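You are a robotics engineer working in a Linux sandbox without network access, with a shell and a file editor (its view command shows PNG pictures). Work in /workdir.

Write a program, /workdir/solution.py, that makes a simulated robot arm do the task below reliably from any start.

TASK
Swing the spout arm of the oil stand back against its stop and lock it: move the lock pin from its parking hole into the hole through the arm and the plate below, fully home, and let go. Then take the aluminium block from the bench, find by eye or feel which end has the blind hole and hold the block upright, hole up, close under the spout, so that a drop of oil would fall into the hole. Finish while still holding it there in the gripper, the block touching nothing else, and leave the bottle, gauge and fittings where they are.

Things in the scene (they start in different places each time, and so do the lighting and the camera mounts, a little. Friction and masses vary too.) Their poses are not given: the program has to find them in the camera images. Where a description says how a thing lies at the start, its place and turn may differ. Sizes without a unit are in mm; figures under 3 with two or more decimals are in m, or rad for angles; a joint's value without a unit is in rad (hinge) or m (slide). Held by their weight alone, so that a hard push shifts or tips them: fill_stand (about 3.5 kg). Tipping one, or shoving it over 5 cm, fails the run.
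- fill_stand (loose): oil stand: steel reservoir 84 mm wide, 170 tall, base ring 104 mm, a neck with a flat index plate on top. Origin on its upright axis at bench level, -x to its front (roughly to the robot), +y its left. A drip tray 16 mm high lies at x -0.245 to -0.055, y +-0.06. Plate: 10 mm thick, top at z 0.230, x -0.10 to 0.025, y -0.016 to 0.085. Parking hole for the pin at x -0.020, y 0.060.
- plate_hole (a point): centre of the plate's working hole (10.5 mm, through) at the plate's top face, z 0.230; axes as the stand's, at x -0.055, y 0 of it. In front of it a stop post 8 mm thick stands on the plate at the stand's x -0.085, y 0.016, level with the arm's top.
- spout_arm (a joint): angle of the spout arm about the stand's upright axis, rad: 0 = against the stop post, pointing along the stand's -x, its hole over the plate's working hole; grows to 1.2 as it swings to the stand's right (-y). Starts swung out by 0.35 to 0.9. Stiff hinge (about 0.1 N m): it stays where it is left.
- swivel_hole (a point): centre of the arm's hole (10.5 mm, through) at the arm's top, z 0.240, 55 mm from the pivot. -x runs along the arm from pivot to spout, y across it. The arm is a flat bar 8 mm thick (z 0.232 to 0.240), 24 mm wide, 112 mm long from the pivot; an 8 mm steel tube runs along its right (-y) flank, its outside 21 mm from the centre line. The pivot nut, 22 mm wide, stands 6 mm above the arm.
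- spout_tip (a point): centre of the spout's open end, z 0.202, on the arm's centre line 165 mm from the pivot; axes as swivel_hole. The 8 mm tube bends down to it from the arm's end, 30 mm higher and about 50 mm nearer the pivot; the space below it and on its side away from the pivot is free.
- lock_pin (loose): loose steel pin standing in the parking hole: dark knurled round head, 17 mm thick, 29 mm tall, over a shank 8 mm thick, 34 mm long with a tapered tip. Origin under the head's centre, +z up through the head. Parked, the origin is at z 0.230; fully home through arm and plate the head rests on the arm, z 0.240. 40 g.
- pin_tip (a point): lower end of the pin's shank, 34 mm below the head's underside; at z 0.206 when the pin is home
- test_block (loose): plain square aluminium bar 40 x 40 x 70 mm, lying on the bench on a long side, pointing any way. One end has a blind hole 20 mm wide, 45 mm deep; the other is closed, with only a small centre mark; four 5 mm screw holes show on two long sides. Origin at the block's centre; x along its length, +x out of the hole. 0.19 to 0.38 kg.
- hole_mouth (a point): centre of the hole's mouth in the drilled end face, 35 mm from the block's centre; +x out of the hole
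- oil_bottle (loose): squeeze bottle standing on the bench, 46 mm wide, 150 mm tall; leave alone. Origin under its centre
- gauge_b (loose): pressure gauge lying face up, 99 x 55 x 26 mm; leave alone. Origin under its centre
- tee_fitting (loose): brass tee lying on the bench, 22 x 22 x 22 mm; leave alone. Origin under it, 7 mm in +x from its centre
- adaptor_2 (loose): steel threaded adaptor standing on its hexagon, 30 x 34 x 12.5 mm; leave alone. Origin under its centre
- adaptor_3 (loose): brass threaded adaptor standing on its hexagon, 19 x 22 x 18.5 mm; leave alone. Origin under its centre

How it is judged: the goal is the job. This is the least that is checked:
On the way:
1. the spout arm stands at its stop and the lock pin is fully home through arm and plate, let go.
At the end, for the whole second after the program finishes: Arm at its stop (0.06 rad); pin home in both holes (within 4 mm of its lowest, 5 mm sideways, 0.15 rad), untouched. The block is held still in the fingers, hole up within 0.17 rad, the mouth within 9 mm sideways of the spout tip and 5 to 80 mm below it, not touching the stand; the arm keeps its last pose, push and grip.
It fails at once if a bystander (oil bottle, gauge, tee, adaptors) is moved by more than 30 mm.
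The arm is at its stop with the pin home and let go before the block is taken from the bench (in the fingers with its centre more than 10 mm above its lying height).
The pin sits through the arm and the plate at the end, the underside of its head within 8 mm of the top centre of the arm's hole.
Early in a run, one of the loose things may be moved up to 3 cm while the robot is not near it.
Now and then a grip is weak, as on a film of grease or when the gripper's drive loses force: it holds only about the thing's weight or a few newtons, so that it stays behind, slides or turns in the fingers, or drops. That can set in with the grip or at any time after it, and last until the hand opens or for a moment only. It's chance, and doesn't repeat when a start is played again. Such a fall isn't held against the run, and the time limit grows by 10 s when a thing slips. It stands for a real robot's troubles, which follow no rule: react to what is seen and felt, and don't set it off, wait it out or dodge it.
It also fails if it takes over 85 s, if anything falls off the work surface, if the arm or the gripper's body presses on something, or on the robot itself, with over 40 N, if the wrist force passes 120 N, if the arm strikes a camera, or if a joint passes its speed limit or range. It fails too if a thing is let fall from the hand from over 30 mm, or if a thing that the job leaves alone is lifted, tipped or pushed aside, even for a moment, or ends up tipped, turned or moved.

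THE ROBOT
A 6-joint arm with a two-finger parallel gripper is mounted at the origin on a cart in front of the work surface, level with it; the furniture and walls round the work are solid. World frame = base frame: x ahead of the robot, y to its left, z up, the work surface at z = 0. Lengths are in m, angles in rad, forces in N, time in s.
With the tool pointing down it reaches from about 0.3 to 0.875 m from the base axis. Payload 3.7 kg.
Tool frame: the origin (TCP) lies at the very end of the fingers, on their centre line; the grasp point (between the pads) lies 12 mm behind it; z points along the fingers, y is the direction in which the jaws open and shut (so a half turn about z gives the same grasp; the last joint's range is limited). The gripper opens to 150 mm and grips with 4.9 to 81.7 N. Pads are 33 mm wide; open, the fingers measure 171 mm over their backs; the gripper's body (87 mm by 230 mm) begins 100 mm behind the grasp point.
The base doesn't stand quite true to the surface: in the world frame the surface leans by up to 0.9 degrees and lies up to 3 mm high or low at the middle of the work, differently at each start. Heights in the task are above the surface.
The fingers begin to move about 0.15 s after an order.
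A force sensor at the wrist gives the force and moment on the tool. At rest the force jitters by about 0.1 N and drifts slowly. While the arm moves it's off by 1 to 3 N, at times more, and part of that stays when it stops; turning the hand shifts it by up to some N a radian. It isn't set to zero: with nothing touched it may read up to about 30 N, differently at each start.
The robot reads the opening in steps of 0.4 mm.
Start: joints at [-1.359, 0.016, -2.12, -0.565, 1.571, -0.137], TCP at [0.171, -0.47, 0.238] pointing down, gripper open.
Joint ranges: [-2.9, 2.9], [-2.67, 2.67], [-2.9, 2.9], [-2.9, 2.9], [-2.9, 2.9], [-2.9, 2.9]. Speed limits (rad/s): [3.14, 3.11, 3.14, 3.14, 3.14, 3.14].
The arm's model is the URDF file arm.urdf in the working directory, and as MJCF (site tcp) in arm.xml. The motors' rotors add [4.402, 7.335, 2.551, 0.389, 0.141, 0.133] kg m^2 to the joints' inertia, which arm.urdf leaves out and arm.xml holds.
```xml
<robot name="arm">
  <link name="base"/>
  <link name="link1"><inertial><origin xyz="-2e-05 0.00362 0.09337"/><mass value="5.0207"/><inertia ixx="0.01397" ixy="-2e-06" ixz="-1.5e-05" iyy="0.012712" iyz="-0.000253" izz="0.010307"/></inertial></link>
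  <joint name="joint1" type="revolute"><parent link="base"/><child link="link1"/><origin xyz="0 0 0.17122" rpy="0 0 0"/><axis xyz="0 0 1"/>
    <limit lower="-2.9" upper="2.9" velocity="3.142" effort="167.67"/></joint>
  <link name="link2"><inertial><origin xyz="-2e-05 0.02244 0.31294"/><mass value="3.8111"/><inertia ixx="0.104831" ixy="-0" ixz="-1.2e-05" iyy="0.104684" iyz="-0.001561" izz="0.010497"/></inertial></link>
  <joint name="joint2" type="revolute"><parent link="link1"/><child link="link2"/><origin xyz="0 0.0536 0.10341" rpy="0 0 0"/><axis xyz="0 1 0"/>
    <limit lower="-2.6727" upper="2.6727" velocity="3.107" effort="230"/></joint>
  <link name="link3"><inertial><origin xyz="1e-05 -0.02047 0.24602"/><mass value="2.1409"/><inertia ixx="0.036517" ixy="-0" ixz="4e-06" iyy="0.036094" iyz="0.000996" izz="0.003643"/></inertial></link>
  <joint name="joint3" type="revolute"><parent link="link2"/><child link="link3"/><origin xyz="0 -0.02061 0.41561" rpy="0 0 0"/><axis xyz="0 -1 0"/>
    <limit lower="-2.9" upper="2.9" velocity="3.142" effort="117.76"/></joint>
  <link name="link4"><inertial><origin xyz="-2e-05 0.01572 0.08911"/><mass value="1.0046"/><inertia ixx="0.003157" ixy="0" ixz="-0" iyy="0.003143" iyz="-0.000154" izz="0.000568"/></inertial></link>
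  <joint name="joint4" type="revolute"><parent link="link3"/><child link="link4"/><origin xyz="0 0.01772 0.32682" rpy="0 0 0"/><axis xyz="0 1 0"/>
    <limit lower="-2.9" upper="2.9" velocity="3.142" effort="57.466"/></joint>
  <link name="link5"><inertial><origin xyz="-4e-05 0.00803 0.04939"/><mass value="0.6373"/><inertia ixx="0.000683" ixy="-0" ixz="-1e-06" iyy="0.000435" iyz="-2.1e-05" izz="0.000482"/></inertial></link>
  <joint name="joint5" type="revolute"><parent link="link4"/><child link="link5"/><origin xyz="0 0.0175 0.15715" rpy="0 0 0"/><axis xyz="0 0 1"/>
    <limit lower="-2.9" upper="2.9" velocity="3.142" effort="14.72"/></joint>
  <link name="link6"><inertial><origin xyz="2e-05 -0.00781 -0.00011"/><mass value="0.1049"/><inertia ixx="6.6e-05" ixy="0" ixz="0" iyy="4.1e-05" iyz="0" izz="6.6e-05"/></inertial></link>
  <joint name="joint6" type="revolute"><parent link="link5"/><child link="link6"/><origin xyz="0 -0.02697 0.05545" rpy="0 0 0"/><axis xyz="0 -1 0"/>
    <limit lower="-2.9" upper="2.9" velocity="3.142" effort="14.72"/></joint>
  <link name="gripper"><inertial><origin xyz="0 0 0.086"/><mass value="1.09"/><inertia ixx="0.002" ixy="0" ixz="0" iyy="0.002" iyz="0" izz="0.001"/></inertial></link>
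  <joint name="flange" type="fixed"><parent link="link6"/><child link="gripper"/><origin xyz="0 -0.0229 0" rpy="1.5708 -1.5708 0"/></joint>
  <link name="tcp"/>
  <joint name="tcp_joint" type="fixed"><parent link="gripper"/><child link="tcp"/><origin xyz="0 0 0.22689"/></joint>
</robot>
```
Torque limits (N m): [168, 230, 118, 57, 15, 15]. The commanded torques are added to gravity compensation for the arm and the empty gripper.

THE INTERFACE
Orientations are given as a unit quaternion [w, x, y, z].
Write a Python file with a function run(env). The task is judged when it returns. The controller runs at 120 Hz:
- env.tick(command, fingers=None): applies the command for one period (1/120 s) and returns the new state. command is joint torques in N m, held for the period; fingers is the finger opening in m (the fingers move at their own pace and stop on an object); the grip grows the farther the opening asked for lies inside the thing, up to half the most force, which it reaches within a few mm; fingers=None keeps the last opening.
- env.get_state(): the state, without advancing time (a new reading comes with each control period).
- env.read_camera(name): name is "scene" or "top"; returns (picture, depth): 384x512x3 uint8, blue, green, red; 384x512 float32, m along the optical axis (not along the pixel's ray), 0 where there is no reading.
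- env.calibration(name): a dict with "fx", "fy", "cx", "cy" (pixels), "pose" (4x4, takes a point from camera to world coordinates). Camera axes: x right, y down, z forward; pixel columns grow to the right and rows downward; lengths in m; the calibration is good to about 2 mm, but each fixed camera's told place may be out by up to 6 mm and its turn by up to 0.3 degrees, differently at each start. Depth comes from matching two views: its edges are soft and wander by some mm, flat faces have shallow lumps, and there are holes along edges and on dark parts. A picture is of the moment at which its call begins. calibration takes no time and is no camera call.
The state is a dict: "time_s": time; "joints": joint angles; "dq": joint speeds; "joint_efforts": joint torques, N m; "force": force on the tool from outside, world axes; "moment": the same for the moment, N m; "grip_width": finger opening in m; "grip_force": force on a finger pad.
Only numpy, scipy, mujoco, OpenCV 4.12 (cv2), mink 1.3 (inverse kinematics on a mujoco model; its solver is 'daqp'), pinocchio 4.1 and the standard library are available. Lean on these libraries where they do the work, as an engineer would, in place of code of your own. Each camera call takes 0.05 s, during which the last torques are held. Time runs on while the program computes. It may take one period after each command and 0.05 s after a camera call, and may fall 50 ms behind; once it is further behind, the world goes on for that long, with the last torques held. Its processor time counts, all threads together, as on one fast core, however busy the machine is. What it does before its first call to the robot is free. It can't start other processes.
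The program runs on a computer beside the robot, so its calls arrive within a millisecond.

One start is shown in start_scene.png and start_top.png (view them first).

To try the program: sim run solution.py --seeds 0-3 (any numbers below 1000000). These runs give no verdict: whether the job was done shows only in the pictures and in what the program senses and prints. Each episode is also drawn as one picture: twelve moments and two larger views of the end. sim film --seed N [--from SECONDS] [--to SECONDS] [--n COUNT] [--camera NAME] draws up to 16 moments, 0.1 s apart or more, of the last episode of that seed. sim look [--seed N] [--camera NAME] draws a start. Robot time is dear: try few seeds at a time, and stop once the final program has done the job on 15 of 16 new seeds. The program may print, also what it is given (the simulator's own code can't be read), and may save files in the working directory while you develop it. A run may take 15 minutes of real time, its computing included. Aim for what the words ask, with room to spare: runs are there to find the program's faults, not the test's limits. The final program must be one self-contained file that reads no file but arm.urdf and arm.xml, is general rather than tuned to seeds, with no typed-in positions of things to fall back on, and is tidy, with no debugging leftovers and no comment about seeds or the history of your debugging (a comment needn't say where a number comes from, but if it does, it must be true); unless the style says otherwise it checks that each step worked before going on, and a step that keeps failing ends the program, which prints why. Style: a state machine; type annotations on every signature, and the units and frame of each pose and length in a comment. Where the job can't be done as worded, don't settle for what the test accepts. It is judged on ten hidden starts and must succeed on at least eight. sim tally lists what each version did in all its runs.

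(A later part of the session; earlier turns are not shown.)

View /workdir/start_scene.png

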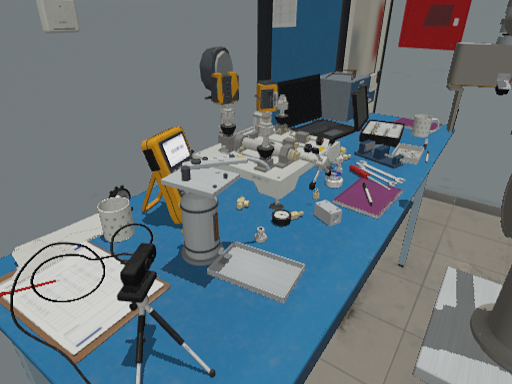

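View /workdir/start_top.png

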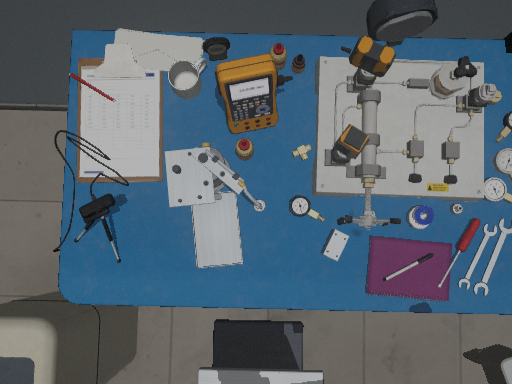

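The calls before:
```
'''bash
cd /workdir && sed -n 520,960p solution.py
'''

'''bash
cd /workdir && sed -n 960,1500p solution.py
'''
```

```text
    cv2.fillConvexPoly(covered, cv2.convexHull(hand.astype(np.int32)), 1)
    points = top.points(bench, sharp=True)
    cap = (top.red > 2.5 * top.green) & (np.abs(points[..., 2] - BOTTLE_HEIGHT) < 0.045)
    points[cap, 2] = BOTTLE_HEIGHT  # the bottle's red nozzle is too thin to show in depth
    lowest = np.where(top.bench_coloured(), 0.06, 0.010)  # m: depth smears out past an edge
    points = points[(covered == 0) & (points[..., 2] > lowest) & (points[..., 2] < 0.5)]
    points = points[wanted(apply(bench, points))]
    cell, rise = 0.005, 0.012  # m: spacing of the points across and upward
    corner, shape = np.array([0.25, -0.55]), (140, 220)  # m, bench frame: the map's origin; cells
    cells = np.round((points[:, :2] - corner) / cell).astype(int)
    mapped = np.all((cells >= 0) & (cells < shape), axis=1)
    tops = np.zeros(shape)
    np.maximum.at(tops, tuple(cells[mapped].T), points[mapped, 2])
    foot = ndimage.minimum_filter(tops, 3)
    layers = []
    for drop in np.arange(0, tops.max(), rise):
        exposed = (tops - drop >= foot) & (tops > drop)
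        layers.append(np.c_[corner + cell * np.argwhere(exposed), tops[exposed] - drop])
    points = apply(bench, np.vstack(layers))
    free_to = cv2.erode(np.nan_to_num(scene.depth), np.ones((5, 5), np.uint8))
    solid = scene.sample(free_to, points) < into(scene.pose, points)[:, 2] + 0.02
    return np.vstack([stand, points[solid & wanted(points)]])


# ---------------------------------------------------------------- kinematics and control

class Kinematics:
    """Forward and inverse kinematics. Joint angles are in rad."""

    JOINT_MARGIN = 0.07  # rad kept from each end of a joint's range

    def __init__(self) -> None:
        spec = mujoco.MjSpec.from_file("arm.xml")
        spec.body("gripper").add_site(name="held", pos=(0, 0, 0.2))
        self.model = spec.compile()
        self.model.opt.gravity[:] = 0  # the robot compensates for it
        self.data = mujoco.MjData(self.model)
        self.configuration = mink.Configuration(self.model)
        self.limits = [mink.ConfigurationLimit(self.model, 0.95, self.JOINT_MARGIN)]
        self.tool_task = mink.FrameTask("tcp", "site", 1.0, 0.3)

    def tool(self, joints: Array) -> Pose:
        """World pose of the tool."""
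        self.data.qpos[:] = joints
        mujoco.mj_kinematics(self.model, self.data)
        return self.link("gripper") @ shift(self.model.site("tcp").pos)

    def link(self, name: str) -> Pose:
        """World pose of a link, at the joint angles last given to `tool`."""
        body = self.data.body(name)
        pose = shift(body.xpos)
        pose[:3, :3] = body.xmat.reshape(3, 3)
        return pose

    def solve(self, tasks: list[mink.Task], seed: Array) -> Array | None:
        """Joint angles near `seed` that meet the tasks, if there are any."""
        self.configuration.update(seed)
        for _ in range(25):
            step = mink.solve_ik(self.configuration, tasks, 1.0, "daqp", 1e-5, limits=self.limits)
            self.configuration.integrate_inplace(step / max(1.0, np.abs(step).max() / 0.4), 1.0)
            if np.abs(step).max() < 2e-3:
                break
        misses = [task.cost * task.compute_error(self.configuration) for task in tasks]
        return self.configuration.q if np.abs(np.concatenate(misses)).max() < 3e-4 else None

    def seed(self, tool: Pose, flipped: bool = False) -> Array:
        """Rough joint angles, elbow up, for a world pose of the tool that points downward. The
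        wrist reaches outward to the hand or, if `flipped`, back to it from farther out."""
        bearing = np.arctan2(tool[1, 3], tool[0, 3]) - 0.13
        joints = np.array([bearing, 0.8, -1.3, 2.1, -np.pi / 2, 0] if flipped
                          else [bearing, 0.2, -2.1, -0.73, np.pi / 2, 0])
        jaw = tool[:3, 1] @ self.tool(joints)[:3, :3]
        joints[5] = np.clip(np.arctan2(-jaw[0], jaw[1]), -2.8, 2.8)
        return joints

    def reach(self, tool: Pose, seed: Array | None = None) -> Array | None:
        """Joint angles for a world pose of the tool, if it can be reached."""
        if seed is None:
            seed = self.seed(tool)
        self.tool_task.set_target(mink.SE3.from_matrix(tool))
        return self.solve([self.tool_task], seed)

    def upright(self, point: Array, axis: Array, place: Pose, seed: Array) -> Array | None:
        """Joint angles that bring a point (m, tool frame) to a world pose's origin and an axis
        (tool frame) along its z. The turn about that axis is left free."""
        self.model.site("held").pos[:] = self.model.site("tcp").pos + point
        position = mink.FrameTask("held", "site", 1.0, 0.0)
        position.set_target(mink.SE3.from_rotation_and_translation(
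            mink.SO3.from_matrix(self.tool(seed)[:3, :3]), place[:3, 3]))
        direction = mink.AxisAlignTask("tcp", "site", axis, 0.3)
        direction.set_target(place[:3, 2])
        return self.solve([position, direction], seed)

    def move_to(self, position: Array, joints: Array) -> Array:
        """Joint angles with the tool at a world position (m) and the wrist as it is in `joints`."""
        keep_pitch = np.vstack([np.eye(3), (0, -1, 1), np.zeros((2, 3))])
        jacobian = np.zeros((3, 6))
        for _ in range(4):
            miss = position - self.tool(joints)[:3, 3]
            mujoco.mj_comPos(self.model, self.data)
            mujoco.mj_jacSite(self.model, self.data, jacobian, None, self.model.site("tcp").id)
            step = np.linalg.lstsq(jacobian @ keep_pitch, miss)[0]
            joints = joints + keep_pitch @ np.clip(step, -0.4, 0.4)
        return joints


class Robot:
    """Computed-torque control of the arm, with guarded and yielding moves."""

    BANDWIDTH = np.array([28.0, 28.0, 28.0, 34.0, 34.0, 34.0])  # rad/s
    DRY_FRICTION = np.array([1.8, 3.1, 1.2, 0.8, 0.16, 0.15])  # N m
    VISCOUS_FRICTION = np.array([1.8, 3.2, 0.9, 0.6, 0.14, 0.11])  # N m s/rad
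    TORQUE_LIMIT = np.array([80.0, 110.0, 60.0, 25.0, 7.0, 7.0])  # N m
    KNOCK = 18.0  # N: a change of wrist force that stops a move through free space
    FIRM = 36.0  # N on a pad: a sound grip gives about 41
    SQUEEZE = 0.015  # m by which a grip's opening is asked to lie inside the load

    def __init__(self, env: Any, kinematics: Kinematics) -> None:
        self.env, self.kinematics = env, kinematics
        self.data = mujoco.MjData(kinematics.model)
        self.state = env.get_state()
        self.joints = np.array(self.state["joints"])  # rad, commanded
        self.speeds = np.zeros(6)  # rad/s, commanded
        self.integral = np.zeros(6)  # N m
        self.opening = float(self.state["grip_width"])  # m, commanded
        self.force = np.array(self.state["force"])  # N, world axes, smoothed
        self.zero = self.force.copy()  # N, world axes: the reading with nothing touched
        self.last_command = time.process_time()  # s

    def tool(self) -> Pose:
        """The tool's measured world pose."""
        return self.kinematics.tool(self.state["joints"])

    def grips(self, width: float) -> bool:
        """Whether the fingers are closed on something about `width` (m) wide."""
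        return self.opening < width - 0.004 and abs(self.state["grip_width"] - width) < 0.004

    def grip_trouble(self, wary: bool) -> str:
        """What is wrong with the grip, if anything; a weak grip counts only if `wary`."""
        if self.state["grip_width"] < self.opening + self.SQUEEZE / 2:
            return "the load slipped out of the fingers"
        return "the grip went weak" if wary and self.state["grip_force"] < self.FIRM else ""

    def track(self, joints: Array) -> None:
        """Command these joint angles (rad) for one period."""
        model, data = self.kinematics.model, self.data
        speeds = (joints - self.joints) / PERIOD
        error = self.joints - self.state["joints"]
        data.qpos[:], data.qvel[:] = self.state["joints"], speeds
        data.qacc[:] = (np.clip((speeds - self.speeds) / PERIOD, -12, 12)
                        + self.BANDWIDTH**2 * error
                        + 1.6 * self.BANDWIDTH * ((speeds + self.speeds) / 2 - self.state["dq"]))
        mujoco.mj_inverse(model, data)
        self.integral += 5 * PERIOD * model.dof_armature * self.BANDWIDTH**2 * error
        self.integral = np.clip(self.integral, -0.2 * self.TORQUE_LIMIT, 0.2 * self.TORQUE_LIMIT)
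        friction = (self.DRY_FRICTION * np.tanh((speeds + 4 * error) / 0.004)
                    + self.VISCOUS_FRICTION * speeds)
        torque = data.qfrc_inverse + friction + self.integral
        self.state = self.env.tick(np.clip(torque, -self.TORQUE_LIMIT, self.TORQUE_LIMIT),
                                   self.opening)
        self.force += 0.5 * (self.state["force"] - self.force)
        self.joints, self.speeds = joints, speeds
        self.last_command = time.process_time()

    def wait(self, seconds: float = PERIOD) -> None:
        """Hold still."""
        for _ in range(round(seconds / PERIOD)):
            self.track(self.joints)

    def keep_control(self) -> None:
        """Called during long computing: renew the holding torques once they are a period old."""
        if time.process_time() - self.last_command > PERIOD:
            self.wait()

    def tare(self) -> None:
        """Take the present wrist force as zero."""
        readings = []
        for _ in range(14):
            self.wait()
            readings.append(self.state["force"])
        self.zero = np.mean(readings[6:], axis=0)

    def set_opening(self, opening: float) -> None:
        """Move the fingers to `opening` (m) through free space."""
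        self.opening = opening
        for _ in range(round(1.6 / PERIOD)):
            if abs(self.state["grip_width"] - opening) < 0.0015:
                return
            self.wait()
        raise StepFailed("the fingers do not move")

    def travel(self, path: CubicSpline, loaded: bool = False, wary: bool = False) -> None:
        """Follow a joint path (rad; parameter 0 to 1), more gently if `loaded`. Brakes and fails
        on a knock or on trouble with the grip."""
        speed, thrust = (0.35, 1.0) if loaded else (0.7, 2.5)  # m/s, m/s^2: of the tool
        samples = path(np.linspace(0, 1, 41))
        samples = np.c_[samples, [self.kinematics.tool(joints)[:3, 3] for joints in samples]]
        times = np.linalg.norm(np.diff(samples, axis=0) / np.repeat((2.1, speed), (6, 3)), 4, 1)
        times = np.r_[0, np.cumsum(times + 1e-5)]
        even = CubicSpline(times / times[-1], samples)
        bends = np.diff(even([ease(phase) for phase in np.linspace(0, 1, 41)]), 2, axis=0) * 40**2
        harshness = np.abs(bends / np.repeat((7.0, thrust), (6, 3))).max()
        duration = max(0.4, 1.875 * times[-1], np.sqrt(harshness))
        usual, phase, rate, trouble = self.force.copy(), 0.0, 1.0, ""
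        while phase < 1 and rate > 0:
            phase += rate * PERIOD / duration
            self.track(even(ease(phase))[:6])
            usual += PERIOD * (self.force - usual)
            held_back = np.abs(self.joints - self.state["joints"]).max() > 0.02
            if held_back or np.linalg.norm(self.force - usual) > self.KNOCK:
                trouble = "the robot knocked against something"
                rate -= PERIOD / 0.15
            elif loaded:
                trouble = self.grip_trouble(wary) or trouble
            if trouble:
                rate -= PERIOD / 0.3
        self.wait(0.05)
        if trouble:
            raise StepFailed(trouble)

    def trace(self, path: Callable[[float], Pose], seconds: float, limit: float,
              yielding: bool = False, wary: bool = False) -> bool:
        """Move the tool through world poses (parameter 0 to 1), giving way sideways if
        `yielding` and failing on a poor grip if `wary`. Returns whether a force over `limit` (N)
        stopped it."""
        give = np.zeros(3)  # m, world
        phase, rate, trouble = 0.0, 1.0, ""
        while phase < 1 and rate > 0:
            felt = self.force - self.zero
            if np.linalg.norm(felt) > limit:
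                self.wait(0.1)  # the jolt of stopping shows in the force
                return True
            if wary and (trouble := self.grip_trouble(wary) or trouble):
                rate -= PERIOD / 0.12
            if yielding:
                give[:2] += 0.003 * PERIOD * np.clip(felt - np.clip(felt, -0.7, 0.7), -5, 5)[:2]
            phase += rate * PERIOD / max(seconds, PERIOD)
            joints = self.kinematics.reach(shift(give) @ path(ease(phase)), self.joints)
            if joints is None or np.abs(joints - self.joints).max() > 2.5 * PERIOD:
                raise StepFailed("the move leaves the arm's reach")
            self.track(joints)
        if trouble:
            raise StepFailed(trouble)
        return False

    def slide(self, offset: Array, speed: float, limit: float, yielding: bool = False,
              wary: bool = False) -> bool:
        """As `trace`, in a straight line by `offset` (m, world) at up to `speed` (m/s)."""
        start = self.kinematics.tool(self.joints)
        length = np.linalg.norm(offset)

        def line(progress: float) -> Pose:
            return shift(progress * offset) @ start

        seconds = max(1.875 * length / speed, 2 * np.sqrt(length))
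        return self.trace(line, seconds, limit, yielding, wary)

    def way_to(self, tool: Pose) -> Array:
        """Offset (m, world) from the tool's commanded place to that of a world pose."""
        return tool[:3, 3] - self.kinematics.tool(self.joints)[:3, 3]

    def slide_to(self, tool: Pose, speed: float, limit: float = 7.0, wary: bool = False) -> None:
        """As `slide`, to the place of a world pose; fails if it meets `limit` (N)."""
        if self.slide(self.way_to(tool), speed, limit, wary=wary):
            raise StepFailed("something is in the hand's way")

    def grasp(self, width: float) -> None:
        """Close gently on a thing `width` (m) wide, letting it centre the hand, then squeeze."""
        start, opening = self.kinematics.tool(self.joints), self.opening

        def closing(progress: float) -> Pose:
            self.opening = opening + (width - 0.003 - opening) * progress
            return start

        self.tare()
        self.trace(closing, 0.9, np.inf, yielding=True)
        self.opening = width - self.SQUEEZE
        self.wait(0.2)  # the fingers' delay
        if not self.grips(width):
            raise StepFailed(f"the fingers closed to {1000 * self.state['grip_width']:.0f} mm, "
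                             f"not {1000 * width:.0f} mm")

    def view(self, camera: str, frames: int) -> View:
        """Stand still and look through a camera."""
        shots = []
        for _ in range(frames):
            self.wait(2 * PERIOD)
            shots.append(self.env.read_camera(camera))
        return View(self.env.calibration(camera), shots)


# ------------------------------------------------------------------------------ planning

class Grasp(NamedTuple):
    """A way to take hold of a thing, or to put it down."""
    tool: Pose  # world
    opening: float  # m
    ready: Array  # rad: joint angles at the free end of the straight way in and out


HAND_PARTS = (  # m, tool frame
    Box(shift((0, 0, -0.174)), np.array([0.028, 0.115, 0.053])),  # body
    Box(shift((0, 0, -0.118)), np.array([0.024, 0.075, 0.008])),  # finger carriages
    Box(shift((-0.046, 0, -0.135)), np.array([0.020, 0.022, 0.026])),  # camera
    Box(shift((0, 0, -0.280)), 0.040 * Z, 0.036))  # last joint
ARM_PARTS = (  # m, in the named link's frame
    ("link4", Box(shift((0, 0.0175, 0.100)), 0.090 * Z, 0.038)),
    ("link4", Box(shift((0, -0.045, 0)), 0.055 * Y, 0.045)),
    ("link3", Box(shift((0, -0.020, 0.230)), 0.090 * Z, 0.040)))
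TRUNK_PARTS = (  # m, in the named link's frame: what the hand could fold back against
    ("link3", Box(shift((0, -0.020, 0.160)), 0.160 * Z, 0.036)),
    ("link2", Box(shift((0, 0.022, 0.210)), 0.210 * Z, 0.055)),
    ("link1", Box(np.eye(4), 0.120 * Z, 0.100)))
HAND_EXTREMES = np.vstack([  # m, tool frame
    (0, 0, -0.32), lattice(0, (-0.09, 0.09), (-0.2, -0.15))])
WAYS_OUT = np.array([  # m, tool frame: straight moves from a grasp into free space, best first
    (0, 0, -0.06), (0.04, 0, -0.055), (-0.04, 0, -0.055), (0.07, 0, -0.035), (-0.07, 0, -0.035)])
LAY_HEADINGS = (-1.3, 1.8, -0.7, 2.4, -1.9, 1.2)  # rad, world: an end faces the scene camera
BESIDE_SPOUT = np.array([-0.09, 0, 0, 0, 0, 0])  # rad: from under the spout into clear view


def pin_box(pin: Pose) -> Box:
    """A box round the pin, in the frame in which its pose is given."""
    return Box(pin @ shift((HEAD_HEIGHT - SHANK_LENGTH) / 2 * Z),
               np.array([HEAD_WIDTH, HEAD_WIDTH, HEAD_HEIGHT + SHANK_LENGTH]) / 2)


def joint_path(*joints: Array) -> CubicSpline:
    """A smooth path (parameter 0 to 1) through joint angles (rad)."""
    return CubicSpline(np.linspace(0, 1, len(joints)), joints, bc_type="natural")


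def grip_width(load: Box) -> float:
    """Width (m) between the fingers of a load given in the tool frame."""
    return 2 * load.half[np.abs(load.pose[1, :3]).argmax()]


class Planner:
    """Chooses grasps, postures and paths that keep clear of what the cameras saw."""

    FAR = 0.025  # m: clearances are not measured beyond this
    ROOM = 0.014  # m: the clearance wanted in free space
    SNUG = 0.003  # m: the least clearance at a grasp
    NEAREST = 0.37  # m from the base's axis: detours keep the tool over the bench
    FOLD = np.array([2.0, 1.5, 2.75, 2.55, 2.84, 2.84])  # rad: the most each joint is turned

    def __init__(self, robot: Robot, bench: Pose, obstacles: Array) -> None:
        self.robot, self.kinematics = robot, robot.kinematics
        self.bench = bench  # world
        self.obstacles = cKDTree(obstacles, balanced_tree=False)  # m, world
        self.random = np.random.default_rng(0)

    def box_clearance(self, frame: Pose, box: Box, sink: float = 0.0) -> float:
        """Clearance (m) of a box on a frame (world); the bench counts as `sink` (m) lower."""
        pose = frame @ box.pose
        lowest = into(self.bench, pose[:3, 3])[2] - np.abs(pose[2, :3]) @ box.half + sink
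        near = self.obstacles.query_ball_point(
            pose[:3, 3], np.linalg.norm(box.half) + box.radius + self.FAR, return_sorted=False)
        if near:
            points = into(pose, self.obstacles.data[near])
            lowest = min(lowest, box_distance(points, box.half).min())
        return min(self.FAR, lowest - box.radius)

    def hand_clearance(self, tool: Pose, opening: float, load: Box | None = None) -> float:
        """Clearance (m) of the hand at a world pose, open by `opening` (m), and of its load."""
        self.robot.keep_control()
        half = np.array([PAD_HALF_WIDTH, FINGER_THICKNESS / 2, FINGER_LENGTH / 2])
        fingers = [Box(shift((0, side * (opening / 2 + half[1]), -half[2])), half)
                   for side in (-1, 1)]  # tool frame
        least = self.FAR
        for boxes, sink in ((HAND_PARTS, 0.0), ((*fingers, load), 0.012)):  # m
            for box in boxes:
                if box and least > 0:
                    least = min(least, self.box_clearance(tool, box, sink))
        return least

    def clearance(self, joints: Array, opening: float, load: Box | None = None) -> float:
        """Clearance (m) of the whole robot; negative if it folds too near to itself."""
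        tool = self.kinematics.tool(joints)
        wrist = self.kinematics.link("link4")[:3, 3]
        if np.any(np.abs(joints) > self.FOLD) or (wrist[2] < 0.42 and np.hypot(*wrist[:2]) < 0.16):
            return -1.0
        for name, box in TRUNK_PARTS:
            extremes = into(self.kinematics.link(name) @ box.pose, apply(tool, HAND_EXTREMES))
            if box_distance(extremes, box.half).min() < box.radius + 0.055:
                return -1.0
        return min([self.box_clearance(self.kinematics.link(name), box) for name, box in ARM_PARTS]
                   + [self.hand_clearance(tool, opening, load)])

    def route(self, start: Array, goal: Array, opening: float,
              load: Box | None = None) -> list[CubicSpline]:
        """The legs of a clear path between two sets of joint angles (rad) for the hand, open by
        `opening` (m), and its load (tool frame)."""
        at_ends = [self.clearance(joints, opening, load) - 0.002 for joints in (start, goal)]
        if at_ends[1] < 0:
            raise StepFailed("there is no room for the hand")
        checks = list(self.random.permutation(np.linspace(0, 1, 50)[1:]))

        def clear(path: CubicSpline) -> bool:
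            """Whether the path keeps ROOM, or less where it is near a tight end."""
            for index, share in enumerate(checks):
                joints = path(share)
                from_ends = np.linalg.norm([joints - start, joints - goal], axis=1)
                least = np.clip((at_ends + 0.03 * from_ends).min(), -0.01, self.ROOM)
                if self.clearance(joints, opening, load) < least:
                    checks.insert(0, checks.pop(index))  # the next path may well fail here too
                    return False
            return True

        for path in self.detours(start, goal, 0.14 if load else 0.35):
            if clear(path):
                return [path]
        return self.search(start, goal, clear)

    def detours(self, start: Array, goal: Array, highest: float) -> Iterator[CubicSpline]:
        """Smooth paths between joint angles (rad): the straight one, then ever wider ones, up to
        `highest` (m) above it. So a load stays as low over the bench as the clutter allows."""
        ends = np.array([self.kinematics.tool(joints)[:3, 3] for joints in (start, goal)])
        for boldness in np.linspace(0, 1, 500):
            inward, hurry, lead, roll_lead, pitch = min(1.0, 8 * boldness) * self.random.uniform(
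                (0, -0.2, -0.4, -0.3, -0.2), (0.25, 1.2, 0.3, 0.6, 0.8))
            vias = []
            for share in (0.25, 0.5, 0.75):
                position = (ends[0] + min(1, share * (1 + hurry)) * (ends[1] - ends[0])
                            + boldness * highest * self.random.uniform((0, -0.4, 0.1), (0, 0.4, 1)))
                radius = np.hypot(position[0], position[1])
                drawn_in = radius - inward * self.random.uniform(0.4, 1)
                position[:2] *= max(min(radius, self.NEAREST), drawn_in) / radius
                shares = np.clip(share + np.r_[np.full(5, lead), roll_lead], 0, 1)
                blend = start + shares * (goal - start)
                blend[3] += pitch * abs(np.cos(blend[4]))  # free when the hand points sideways
                vias.append(self.kinematics.move_to(position, blend))
            self.robot.keep_control()
            yield joint_path(start, *vias, goal)

    def search(self, start: Array, goal: Array,
               clear: Callable[[CubicSpline], bool]) -> list[CubicSpline]:
        """Straight, clear legs between joint angles (rad), by growing a tree from each end."""
        trees = [[[start]], [[goal]]]  # each branch is the list of postures from its root
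        deadline, ceiling = time.process_time() + 5.0, 0.14  # s; m, world
        while time.process_time() < deadline:
```

```text
        while time.process_time() < deadline:
            self.robot.keep_control()
            ceiling = min(0.42, ceiling + 0.0006)
            blend = start + self.random.uniform(-0.1, 1.1) * (goal - start)
            blend[3:] += self.random.normal(0, (0.5, 0.4, 0.7))
            position = self.random.uniform((self.NEAREST, -0.3, 0.08), (0.52, 0.3, ceiling))
            joints = self.kinematics.move_to(position, blend)
            if self.clearance(joints, 0.0) < self.ROOM:
                continue
            for tree in trees:
                nearest = tree[int(np.argmin([np.linalg.norm(way[-1] - joints) for way in tree]))]
                for length in range(1, len(nearest) + 1):
                    if clear(joint_path(nearest[length - 1], joints)):
                        tree.append(nearest[:length] + [joints])
                        break
            if all(tree[-1][-1] is joints for tree in trees):
                return [joint_path(*leg) for leg in pairwise(trees[0][-1] + trees[1][-1][-2::-1])]
        raise StepFailed("there is no clear path")

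    def approach(self, tool: Pose, opening: float, load: Box, flipped: bool) -> Grasp | None:
        """The grasp at this world pose, if the arm can go in, open by `opening` (m), and come out
        with the load (tool frame). `flipped` is as for Kinematics.seed."""
        there = self.kinematics.reach(tool, self.kinematics.seed(tool, flipped))
        self.robot.keep_control()
        if there is None or self.clearance(there, opening) < self.SNUG:
            return None
        for way_out in WAYS_OUT[WAYS_OUT @ tool[2, :3] > 0.015]:
            if all(self.hand_clearance(tool @ shift(share * way_out), opening, load)
                   > self.SNUG * (0.5 + 2.5 * share) for share in (1, 0.75, 0.5, 0.25)):
                ready = self.kinematics.reach(tool @ shift(way_out), there)
                if (ready is not None and np.abs([there, ready]).max() < 2.78
                        and self.clearance(ready, opening) > 3 * self.SNUG):
                    return Grasp(tool, opening, ready)
        return None

    def grasps(self, bar: Pose, half: Array, least: float, flipped: bool) -> Iterator[Grasp]:
        """Grasps with over `least` (m) of clearance, best first and one for each lean of the hand,
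        across the y axis of a box (world pose; half sizes in m). `flipped`: see Kinematics.seed."""
        height = into(self.bench, bar[:3, 3])[2]
        queue, used = [], set()
        for side, lean in product((1, -1), np.linspace(-1.1, 1.1, 23)):
            jaw = side * bar[:3, 1]
            level = np.cross(Z, jaw) / np.linalg.norm(np.cross(Z, jaw))
            centred = shift(bar[:3, 3])
            centred[:3, :3] = np.c_[level, jaw, np.cross(level, jaw)]
            depth = (height - 0.006 - PAD_HALF_WIDTH * abs(np.sin(lean))) / np.cos(lean)
            centred = centred @ turn(lean * Y) @ shift(min(depth, 0.014) * Z)
            for along, slack, raised in product(np.linspace(-1, 1, 5) * (half[0] / 3 + 0.012),
                                                (0.022, 0.012), (0.0, 0.008)):
                tool = shift(along * bar[:3, 0] + raised * Z) @ centred
                cost = abs(lean) + 40 * abs(along) - 30 * slack + 50 * raised
                queue.append((cost, len(queue), (side, lean), tool, 2 * half[1] + slack, False))
        heapq.heapify(queue)
        while queue:
            cost, number, attitude, tool, opening, measured = heapq.heappop(queue)
            if attitude in used:
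                continue
            if not measured:
                room = min(self.ROOM, self.hand_clearance(tool, opening))
                if room > least:
                    cost += 120 * (self.ROOM - room)
                    heapq.heappush(queue, (cost, number, attitude, tool, opening, True))
                continue
            used.add(attitude)
            if grasp := self.approach(tool, opening, Box(np.linalg.inv(tool) @ bar, half), flipped):
                yield grasp

    def uprights(self, point: Array, axis: Array, place: Pose) -> Iterator[Array]:
        """Postures (rad), from the left round to the right, for Kinematics.upright's task."""
        for pitch, bend in ((2.1, 0), (2.65, 0), (np.pi, -0.3), (np.pi, -0.7), (np.pi, -1.1),
                            (1.7, 0.3), (3.5, -1.5), (1.6, 2.5)):
            seeds = [np.array([0.8 if bend < 2 else -0.4, 0.5, -2.3, pitch - 2.8, bend, roll])
                     for roll in np.linspace(-2.7, 2.7, 11)]
            rises = [self.kinematics.tool(seed)[2, :3] @ axis for seed in seeds]
            joints = self.kinematics.upright(point, axis, place, seeds[int(np.argmax(rises))])
            self.robot.keep_control()
            if joints is not None:
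                yield joints

    def hold(self, block: Box, place: Pose, start: Array) -> Array | None:
        """Clear joint angles (rad), not far from `start`, with the held block (tool frame)
        upright and its mouth at a world pose."""
        if not -0.8 < block.pose[2, 0] < 0.25 or abs(block.pose[1, 0]) > 0.5:
            return None  # the hand would meet the spout or the bench, or cover the hole
        best, least = None, np.inf
        for joints in self.uprights(apply(block.pose, MOUTH), block.pose[:3, 0], place):
            room = min(self.clearance(joints + share * BESIDE_SPOUT, grip_width(block), block)
                       for share in (0, 0.5, 1))
            cramped = np.maximum(0, np.abs(joints) + 0.3 - self.FOLD).sum()
            cost = np.linalg.norm(joints - start) + 5 * cramped - 100 * room
            if room > 0.012 and cost < least:
                best, least = joints, cost
        return best

    def free_spots(self) -> Iterator[Array]:
        """Well-spaced points (m, world) on the bench within easy reach, the roomiest first."""
        spots = lattice(np.arange(0.40, 0.6, 0.015), np.arange(-0.25, 0.25, 0.015), 0)
        spots = apply(self.bench, spots)
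        room = cKDTree(self.obstacles.data[:, :2], balanced_tree=False).query(spots[:, :2])[0]
        while room.max() > 0.035:
            spot = spots[room.argmax()]
            room[np.linalg.norm(spots - spot, axis=1) < 0.03] = 0
            yield spot

    def lay_downs(self, block: Box, stand: Pose, start: Array) -> list[Grasp]:
        """Ways to lay the held block (tool frame) on its side on free bench, off the tray of the
        stand (world); the easiest from the joint angles `start` (rad) come first."""
        rolls = [turn(k * np.pi / 2 * X) @ np.linalg.inv(block.pose) for k in range(4)]
        from_above = rolls[int(np.argmin([roll[2, 2] for roll in rolls]))]  # tool, block frame
        spots = [spot for spot in self.free_spots() if abs(into(stand, spot)[1]) > 0.08]
        opening = grip_width(block) + 0.022
        ways = []
        for flipped, spot, heading in product((False, True), spots, LAY_HEADINGS):
            centre = spot + (BLOCK_HALF[2] + 0.004) * Z
            tool = shift(centre) @ turn(heading * Z) @ from_above
            regrasp = pointing_down(spot + 0.006 * Z, heading)
            if (self.hand_clearance(regrasp, 0.06) > 0.008
                    and self.hand_clearance(tool, opening, block) > 0.008
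                    and (grasp := self.approach(tool, opening, block, flipped))):
                ways.append(grasp)
            if len(ways) == 16:
                break

        def effort(way: Grasp) -> float:
            """Joint travel (rad), with more added for each blocked part of the direct path."""
            blocked = sum(self.clearance(joints, grip_width(block), block) < 0.008
                          for joints in np.linspace(start, way.ready, 10))
            return np.linalg.norm(way.ready - start) + 0.4 * blocked

        return sorted(ways, key=effort)


# ------------------------------------------------------------------------- state machine

class State(Enum):
    CALIBRATE = auto()
    SURVEY = auto()
    SWING_ARM = auto()
    PULL_PIN = auto()
    FETCH_PIN = auto()
    CARRY_PIN = auto()
    INSERT_PIN = auto()
    PICK_BLOCK = auto()
    CARRY_BLOCK = auto()
    INSPECT_BLOCK = auto()
    PRESENT_BLOCK = auto()
    LAY_BLOCK = auto()
    DONE = auto()


class Job:
    """One method for each state; each returns the next state or raises StepFailed."""

    LOOKOUT = pointing_down((0.31, 0.08, 0.30), -0.15)  # world: the hand in view, the work too
    GAP = 0.022  # m from the spout's tip down to the hole's mouth
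    SLIP = 0.006  # m: the least movement of the block in the fingers that counts as a slip
    PUSH_POINT = np.array([-0.074, TUBE_FLANK, PLATE_TOP - 0.003])  # m, arm frame: a finger's edge
    PIN_OPENING = 0.032  # m between the fingers round the pin's head
    PIN_HOVER = SHANK_LENGTH + 0.013  # m from the arm up to the head of the carried pin
    TRIES = 4  # failures of one state that end the program

    def __init__(self, env: Any) -> None:
        self.kinematics = Kinematics()
        self.lookout = self.kinematics.reach(self.LOOKOUT)  # rad
        self.robot = Robot(env, self.kinematics)
        self.corrections = {"top": np.eye(4), "scene": np.eye(4)}  # told world to true world
        self.bench = self.stand = self.pin = np.eye(4)  # world
        self.arm_angle = 0.0  # rad
        self.pin_in_hand = np.eye(4)  # tool frame
        self.block = Box(np.eye(4), BLOCK_HALF)  # tool frame
        self.turned_over = False  # whether the block has been turned end over end in this grasp
        self.failures: Counter[State] = Counter()
        self.before_pull: View | None = None  # the top view with the pin still parked
        self.picked: Grasp  # where the block was last taken from
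        self.top: View
        self.scene: View
        self.planner: Planner

    def run(self) -> None:
        """Step through the states until the job is done or a step keeps failing."""
        state, why = State.CALIBRATE, "its result did not last"
        entries: Counter[State] = Counter()
        while state is not State.DONE:
            entries[state] += 1
            if self.failures[state] >= self.TRIES or (
                    state is not State.SURVEY and entries[state] > self.TRIES + 2):
                print(f"Giving up: {state.name} keeps failing: {why}.")
                return
            print(f"{self.robot.state['time_s']:5.1f} s  {state.name}")
            try:
                state = getattr(self, state.name.lower())()
            except StepFailed as failure:
                why = str(failure)
                print(f"         failed: {why}")
                self.failures[state] += 1
                state = self.after_failure(state)
        print(f"{self.robot.state['time_s']:5.1f} s  Done: arm locked, block held under the spout.")

    def after_failure(self, state: State) -> State:
        """Where to go on from, by what is in the hand."""
        if state is State.CALIBRATE or self.robot.grips(HEAD_WIDTH):
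            return state
        return State.LAY_BLOCK if self.robot.grips(grip_width(self.block)) else State.SURVEY

    def view(self, camera: str, frames: int = 3) -> View:
        """A camera's view, with its pose corrected."""
        view = self.robot.view(camera, frames)
        view.pose = self.corrections[camera] @ view.pose
        return view

    def look(self) -> None:
        """Find the bench, the stand and its arm, and line the scene camera up on the stand."""
        self.top, self.scene = self.view("top"), self.robot.view("scene", 2)
        self.bench = find_bench(self.top)
        self.stand = find_stand(self.top, self.bench)
        self.robot.wait(3 * PERIOD)
        self.arm_angle = find_arm_angle(self.top, self.stand)
        self.corrections["scene"] = shift(scene_offset(self.scene, self.stand))
        self.scene.pose = self.corrections["scene"] @ self.scene.pose
        self.map_obstacles()

    def map_obstacles(self, target: Box | None = None) -> None:
        """Make a planner from the last look, leaving out a thing to be grasped (world)."""
        stand = apply(self.stand, stand_points(self.arm_angle))
        points = find_obstacles(self.top, self.scene, self.bench, stand, self.robot.tool(), target)
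        self.planner = Planner(self.robot, self.bench, points)

    def go(self, joints: Array | None, opening: float, planner: Planner | None = None) -> None:
        """Take the empty hand to these joint angles (rad), opening it to `opening` (m)."""
        if joints is None:
            raise StepFailed("the place is out of reach")
        self.robot.opening = opening
        widest = max(opening, self.robot.state["grip_width"])
        for leg in (planner or self.planner).route(self.robot.joints, joints, widest):
            self.robot.travel(leg)
        self.robot.set_opening(opening)
        self.robot.tare()

    def lift(self, grasp: Grasp, width: float) -> None:
        """Go in, grip a thing `width` (m) wide and come out with it. If the grip is felt to be
        weak, put the thing back and grip it anew; if all fails, come out empty."""
        robot, ready = self.robot, self.kinematics.tool(grasp.ready)  # world
        way_out = ready[:3, 3] - grasp.tool[:3, 3]  # m, world
        try:
            robot.slide_to(grasp.tool, 0.09)
            for tries_left in (2, 1, 0):
                robot.grasp(width)
                taken_from = self.kinematics.tool(robot.joints)  # world
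                try:
                    if robot.slide(way_out, 0.1, 12.0, yielding=True, wary=True):
                        raise StepFailed("the load is stuck")
                    return
                except StepFailed as failure:
                    if not robot.grips(width):
                        raise
                    robot.slide(robot.way_to(taken_from), 0.06, 9.0, yielding=True)
                    if not tries_left or np.linalg.norm(robot.way_to(taken_from)) > 0.002:
                        raise
                    print(f"         {failure}: gripping again")
                    robot.set_opening(grasp.opening)
        except StepFailed:
            robot.set_opening(grasp.opening)
            robot.slide(robot.way_to(ready), 0.15, 40.0)
            raise

    def carry(self, joints: Array, load: Box, wary: bool) -> None:
        """Take a load (tool frame) to these joint angles (rad); a weak grip fails if `wary`."""
        for leg in self.planner.route(self.robot.joints, joints, grip_width(load), load):
            self.robot.travel(leg, loaded=True, wary=wary)

    def withdraw(self) -> None:
        """Raise the hand clear of the stand's top."""
        self.robot.slide(0.048 * Z, 0.2, 30.0)

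    def under_spout(self) -> Pose:
        """World pose, z up, at which the hole's mouth is wanted."""
        return shift(apply(self.stand @ turn(self.arm_angle * Z), SPOUT_TIP) - self.GAP * Z)

    def calibrate(self) -> State:
        """Correct the top camera's told pose by where it sees the hand."""
        self.look()
        self.go(self.lookout, 0.0)
        top, tool = self.robot.view("top", 3), self.robot.tool()
        self.corrections["top"] = tool @ np.linalg.inv(find_hand(top, tool))
        return State.SURVEY

    def survey(self) -> State:
        """Stand back, see how far the job has got, and choose the next step."""
        if np.abs(self.robot.joints - self.lookout).max() > 0.01:
            self.go(self.lookout, self.robot.opening)
        self.look()
        if self.arm_angle > AT_STOP:
            return State.SWING_ARM
        parked, home = self.stand @ shift(PARK_HOLE), self.stand @ shift(WORK_HOLE)  # world
        if (height := pin_height(self.scene, home)) is not None:
            self.pin = home @ shift(height * Z)
            return State.PULL_PIN if height > 0.003 else State.PICK_BLOCK
        if pin_height(self.scene, parked) is None:
            return State.FETCH_PIN
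        self.pin, self.before_pull = parked, self.top
        return State.PULL_PIN

    def swing_arm(self) -> State:
        """Push the arm round by its tube with the closed fingers until the stop is felt."""
        def pushing(angle: float) -> Pose:
            """World pose of the tool when it touches the arm at `angle` (rad)."""
            corner = apply(turn(angle * Z), self.PUSH_POINT)
            return self.stand @ pointing_down(corner + (FINGER_THICKNESS, -PAD_HALF_WIDTH, 0),
                                              -np.pi / 2)

        def arc(progress: float) -> Pose:
            """World pose of the tool on the way from behind the arm to just short of the stop."""
            return pushing(behind + progress * (0.04 - behind))

        robot = self.robot
        onward = self.stand[:3, :3] @ np.cross(self.PUSH_POINT, Z)  # world: the push at the stop
        onward /= np.linalg.norm(onward)
        behind = self.arm_angle + 0.16  # rad
        self.go(self.kinematics.reach(arc(0) @ shift(-0.05 * Z)), 0.0)
        try:
            robot.slide_to(arc(0), 0.09)
            robot.tare()
            if robot.trace(arc, 0.6 + 1.8 * behind, 5.5):
                raise StepFailed("the arm jams short of its stop")
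            # A catch in the contact gives way to the next push; the stop does not.
            remaining = 0.009  # m
            while robot.slide(remaining * onward, 0.01, 4.5):
                before, remaining = remaining, 0.009 + robot.way_to(arc(1)) @ onward
                if before - remaining < 0.0004:
                    return State.SURVEY
            raise StepFailed("the stop was not felt")
        finally:
            robot.slide(-0.005 * onward, 0.04, 30.0)
            self.withdraw()

    def pull_pin(self) -> State:
        """Grip the standing pin by its head and draw it out of its hole."""
        grip = self.pin @ pointing_down(0.007 * Z, -np.pi / 2)  # world
        self.pin_in_hand = np.linalg.inv(grip) @ self.pin
        rise = ARM_TOP + self.PIN_HOVER - into(self.stand, self.pin[:3, 3])[2]  # m
        ready = self.kinematics.reach(grip @ shift(-max(rise, 0.04) * Z))
        self.go(ready, self.PIN_OPENING)
        self.lift(Grasp(grip, self.PIN_OPENING, ready), HEAD_WIDTH)
        return State.INSERT_PIN

    def fetch_pin(self) -> State:
        """Pick up a fallen pin by its head, after feeling for the surface that it lies on."""
        if self.before_pull is None:
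            raise StepFailed("the pin is not seen in its parking hole")
        robot, pin = self.robot, find_fallen_pin(self.top, self.before_pull, self.bench)
        self.map_obstacles(pin_box(pin)._replace(radius=0.006))
        for lean, roll in product((0.15, 0.3, 0.0, 0.45, -0.13), (0, np.pi)):
            tips = 0.001 + PAD_HALF_WIDTH * abs(np.sin(lean)) - HEAD_WIDTH / 2  # m, pin frame
            grip = shift((tips, 0, 0.021)) @ turn(-(np.pi / 2 + lean) * Y) @ turn(roll * Z)
            self.pin_in_hand = np.linalg.inv(grip)  # `grip` is the tool in the pin's frame
            grasp = self.planner.approach(shift(0.006 * Z) @ pin @ grip, self.PIN_OPENING,
                                          pin_box(self.pin_in_hand), flipped=False)
            if grasp and self.pin_posture() is not None:
                break
        else:
            raise StepFailed("there is no room to grasp the fallen pin")
        self.go(grasp.ready, grasp.opening)
        if not robot.slide(robot.way_to(grasp.tool), 0.09, 7.0):
            robot.slide(-0.014 * Z, 0.015, 3.0)
        self.lift(grasp._replace(tool=shift(0.001 * Z) @ robot.tool()), HEAD_WIDTH)
        return State.CARRY_PIN

    def pin_posture(self) -> Array | None:
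        """Joint angles (rad) that hold the pin upright over the arm's hole, free to go down."""
        point, axis = self.pin_in_hand[:3, 3], self.pin_in_hand[:3, 2]
        hover = self.stand @ shift(WORK_HOLE + self.PIN_HOVER * Z)  # world
        for joints in self.planner.uprights(point, axis, hover):
            seated = shift(-self.PIN_HOVER * Z) @ self.kinematics.tool(joints)  # world
            nimble = 0.12 < abs(joints[4]) < 2.7 and abs(joints[5]) < 2.7
            if (nimble and self.planner.hand_clearance(seated, self.PIN_OPENING) > 0.002
                    and self.planner.clearance(joints, HEAD_WIDTH) > Planner.ROOM):
                return joints
        return None

    def carry_pin(self) -> State:
        """Turn the picked-up pin upright and bring it over the arm's hole."""
        self.carry(self.pin_posture(), pin_box(self.pin_in_hand), wary=False)
        return State.INSERT_PIN

    def insert_pin(self) -> State:
        """Feel the pin down through arm and plate until its head rests, and let go."""
        robot, up = self.robot, self.stand[:3, 2]

        def proud() -> float:
            """How far (m) the head is above the arm, if the pin has not slid in the fingers."""
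            return into(self.stand, apply(robot.tool(), self.pin_in_hand[:3, 3]))[2] - ARM_TOP

        def captive() -> bool:
            """Whether a hole keeps the pin from moving along the arm."""
            robot.slide(0.001 * up, 0.02, 30.0)
            start = self.kinematics.tool(robot.joints)
            robot.tare()
            stopped = robot.slide(-0.004 * self.stand[:3, 0], 0.012, 2.0)
            robot.slide(robot.way_to(start), 0.03, 30.0)
            return stopped

        for miss in (np.zeros(3), *0.003 * compass(6)):
            hover = apply(self.stand, WORK_HOLE + miss + self.PIN_HOVER * Z)  # m, world
            hover -= robot.tool()[:3, :3] @ self.pin_in_hand[:3, 3]
            robot.slide_to(shift(hover), 0.15, 10.0)
            robot.tare()
            met = (robot.slide(-(self.PIN_HOVER - SHANK_LENGTH / 2) * up, 0.035, 5.0, yielding=True)
                   or robot.slide(-(proud() + 0.002) * up, 0.035, 5.0, yielding=True))
            if (met and proud() < 0.003) or not robot.grips(HEAD_WIDTH) or captive():
                robot.set_opening(self.PIN_OPENING)
                self.withdraw()
                return State.SURVEY
            robot.slide((self.PIN_HOVER - proud()) * up, 0.06, 20.0, yielding=True)
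        raise StepFailed("the pin does not enter the holes")

    def pick_block(self) -> State:
        """Take the block from the bench; if the grip is poor, put it back."""
        block = point_to_hole(self.scene, find_block(self.top, self.scene, self.bench))  # world
        round_block = self.planner
        self.map_obstacles(Box(shift(0.004 * Z) @ block, BLOCK_HALF, 0.006))
        self.picked, following = self.choose_grasp(block)
        self.turned_over = False
        self.go(self.picked.ready, self.picked.opening, round_block)
        self.lift(self.picked, grip_width(self.block))
        return following

    def choose_grasp(self, block: Pose) -> tuple[Grasp, State]:
        """A grasp on the block (world pose) in which it can be held under the spout or, failing
        that, laid down in a better place; and the state that follows from it."""
        place = self.under_spout()
        sides = [pose for pose in (block, block @ turn(np.pi / 2 * X)) if abs(pose[2, 1]) < 0.6]
        bars = [(pose, pose, BLOCK_HALF) for pose in sides]
        if len(sides) == 1:  # lying, so it can be taken by its ends as well
            bars.append((sides[0], sides[0] @ turn(np.pi / 2 * Z), BLOCK_HALF[[1, 0, 2]]))
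        for flipped, room in ((False, 0.007), (False, Planner.SNUG), (True, Planner.SNUG)):  # m
            others = []
            for pose, bar, half in bars:
                for grasp in self.planner.grasps(bar, half, room, flipped):
                    self.block = Box(np.linalg.inv(grasp.tool) @ pose, BLOCK_HALF)
                    if self.planner.hold(self.block, place, grasp.ready) is not None:
                        return grasp, State.CARRY_BLOCK
                    others.append((grasp, self.block))
            for grasp, self.block in others:
                if self.planner.lay_downs(self.block, self.stand, grasp.ready):
                    return grasp, State.LAY_BLOCK
        raise StepFailed("there is no room to grasp the block")

    def carry_block(self) -> State:
        """Turn the block upright and bring it beside the spout."""
        joints = self.planner.hold(self.block, self.under_spout(), self.robot.joints)
        if joints is None:
            raise StepFailed("the block cannot be held upright in this grasp")
        self.carry(joints + BESIDE_SPOUT, self.block, wary=True)
        return State.INSPECT_BLOCK

    def measure_block(self, identify: bool) -> bool:
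        """See how the upright block sits in the fingers. If asked to `identify` its upper end,
        returns False when that is the closed one."""
        top, scene, tool = self.view("top"), self.view("scene", 2), self.robot.tool()
        pose, complete = find_held_block([top, scene], tool, self.block.pose, self.stand)
        if identify and pose[:3, 0] @ tool[2, :3] > 0.97 and bore_depth(top, tool @ pose) < 0.015:
            self.block = Box(pose @ turn(np.pi * Y), BLOCK_HALF)
            return False
        pose = pose @ shift(mouth_offset(top, tool @ pose) * Z)
        if not complete and slip_between(self.block.pose, pose) > self.SLIP:
            raise StepFailed("the block has shifted in the fingers")
        self.block = Box(pose, BLOCK_HALF)
        return True

    def inspect_block(self) -> State:
        """Look into the block's upper end; have it carried anew if it is the wrong way up or
        has moved in the fingers."""
        before = self.block.pose  # tool frame
        if not self.measure_block(identify=True):
            if self.turned_over:
                raise StepFailed("neither end of the block shows the hole")
            print("         the closed end is up")
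            self.turned_over = True
            return State.CARRY_BLOCK
        if slip_between(before, self.block.pose) < self.SLIP:
            return State.PRESENT_BLOCK
        if box_distance(into(self.block.pose, GRASP_POINT), BLOCK_HALF) > 0:
            raise StepFailed("the block has slid nearly out of the fingers")
        print("         the block has moved in the fingers")
        return State.CARRY_BLOCK

    def present_block(self) -> State:
        """Move the mouth under the spout and see that it is there, upright and not slipping."""
        robot, place, pose = self.robot, self.under_spout(), self.block.pose
        joints = self.kinematics.upright(apply(pose, MOUTH), pose[:3, 0], place,
                                         robot.joints - BESIDE_SPOUT)
        if joints is None or self.planner.clearance(
                joints, grip_width(self.block), self.block) < 2 * Planner.SNUG:
            raise StepFailed("there is no room under the spout in this grasp")
        robot.travel(joint_path(robot.joints, joints), loaded=True, wary=True)
        self.measure_block(identify=False)
        block = robot.tool() @ self.block.pose  # world
        miss = into(place, apply(block, MOUTH))  # m, world axes
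        aside, lean = np.hypot(miss[0], miss[1]), np.arccos(min(1.0, block[2, 0]))
        print(f"         mouth {1000 * aside:.1f} mm aside of the spout and "
              f"{1000 * (self.GAP - miss[2]):.0f} mm below it, leaning {lean:.2f} rad")
        robot.wait()
        if trouble := robot.grip_trouble(wary=True):
            raise StepFailed(trouble)
        if slip_between(pose, self.block.pose) > self.SLIP or aside > 0.005 or lean > 0.1:
            raise StepFailed("the block is slipping in the fingers")
        return State.DONE

    def lay_block(self) -> State:
        """Lay the block on a free patch of bench, to be grasped afresh."""
        robot = self.robot
        ways = self.planner.lay_downs(self.block, self.stand, robot.joints) + [self.picked]
        grasp = ways[self.failures[State.LAY_BLOCK] % len(ways)]
        self.carry(grasp.ready, self.block, wary=False)
        robot.tare()
        if not robot.slide(robot.way_to(grasp.tool), 0.06, 9.0):
            robot.slide(-0.012 * Z, 0.025, 7.0)
        robot.set_opening(grasp.opening)
        robot.slide(robot.way_to(self.kinematics.tool(grasp.ready)), 0.15, 40.0)
        return State.SURVEY


def run(env: Any) -> None:
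    """Entry point."""
    cv2.setNumThreads(1)
    Job(env).run()
```

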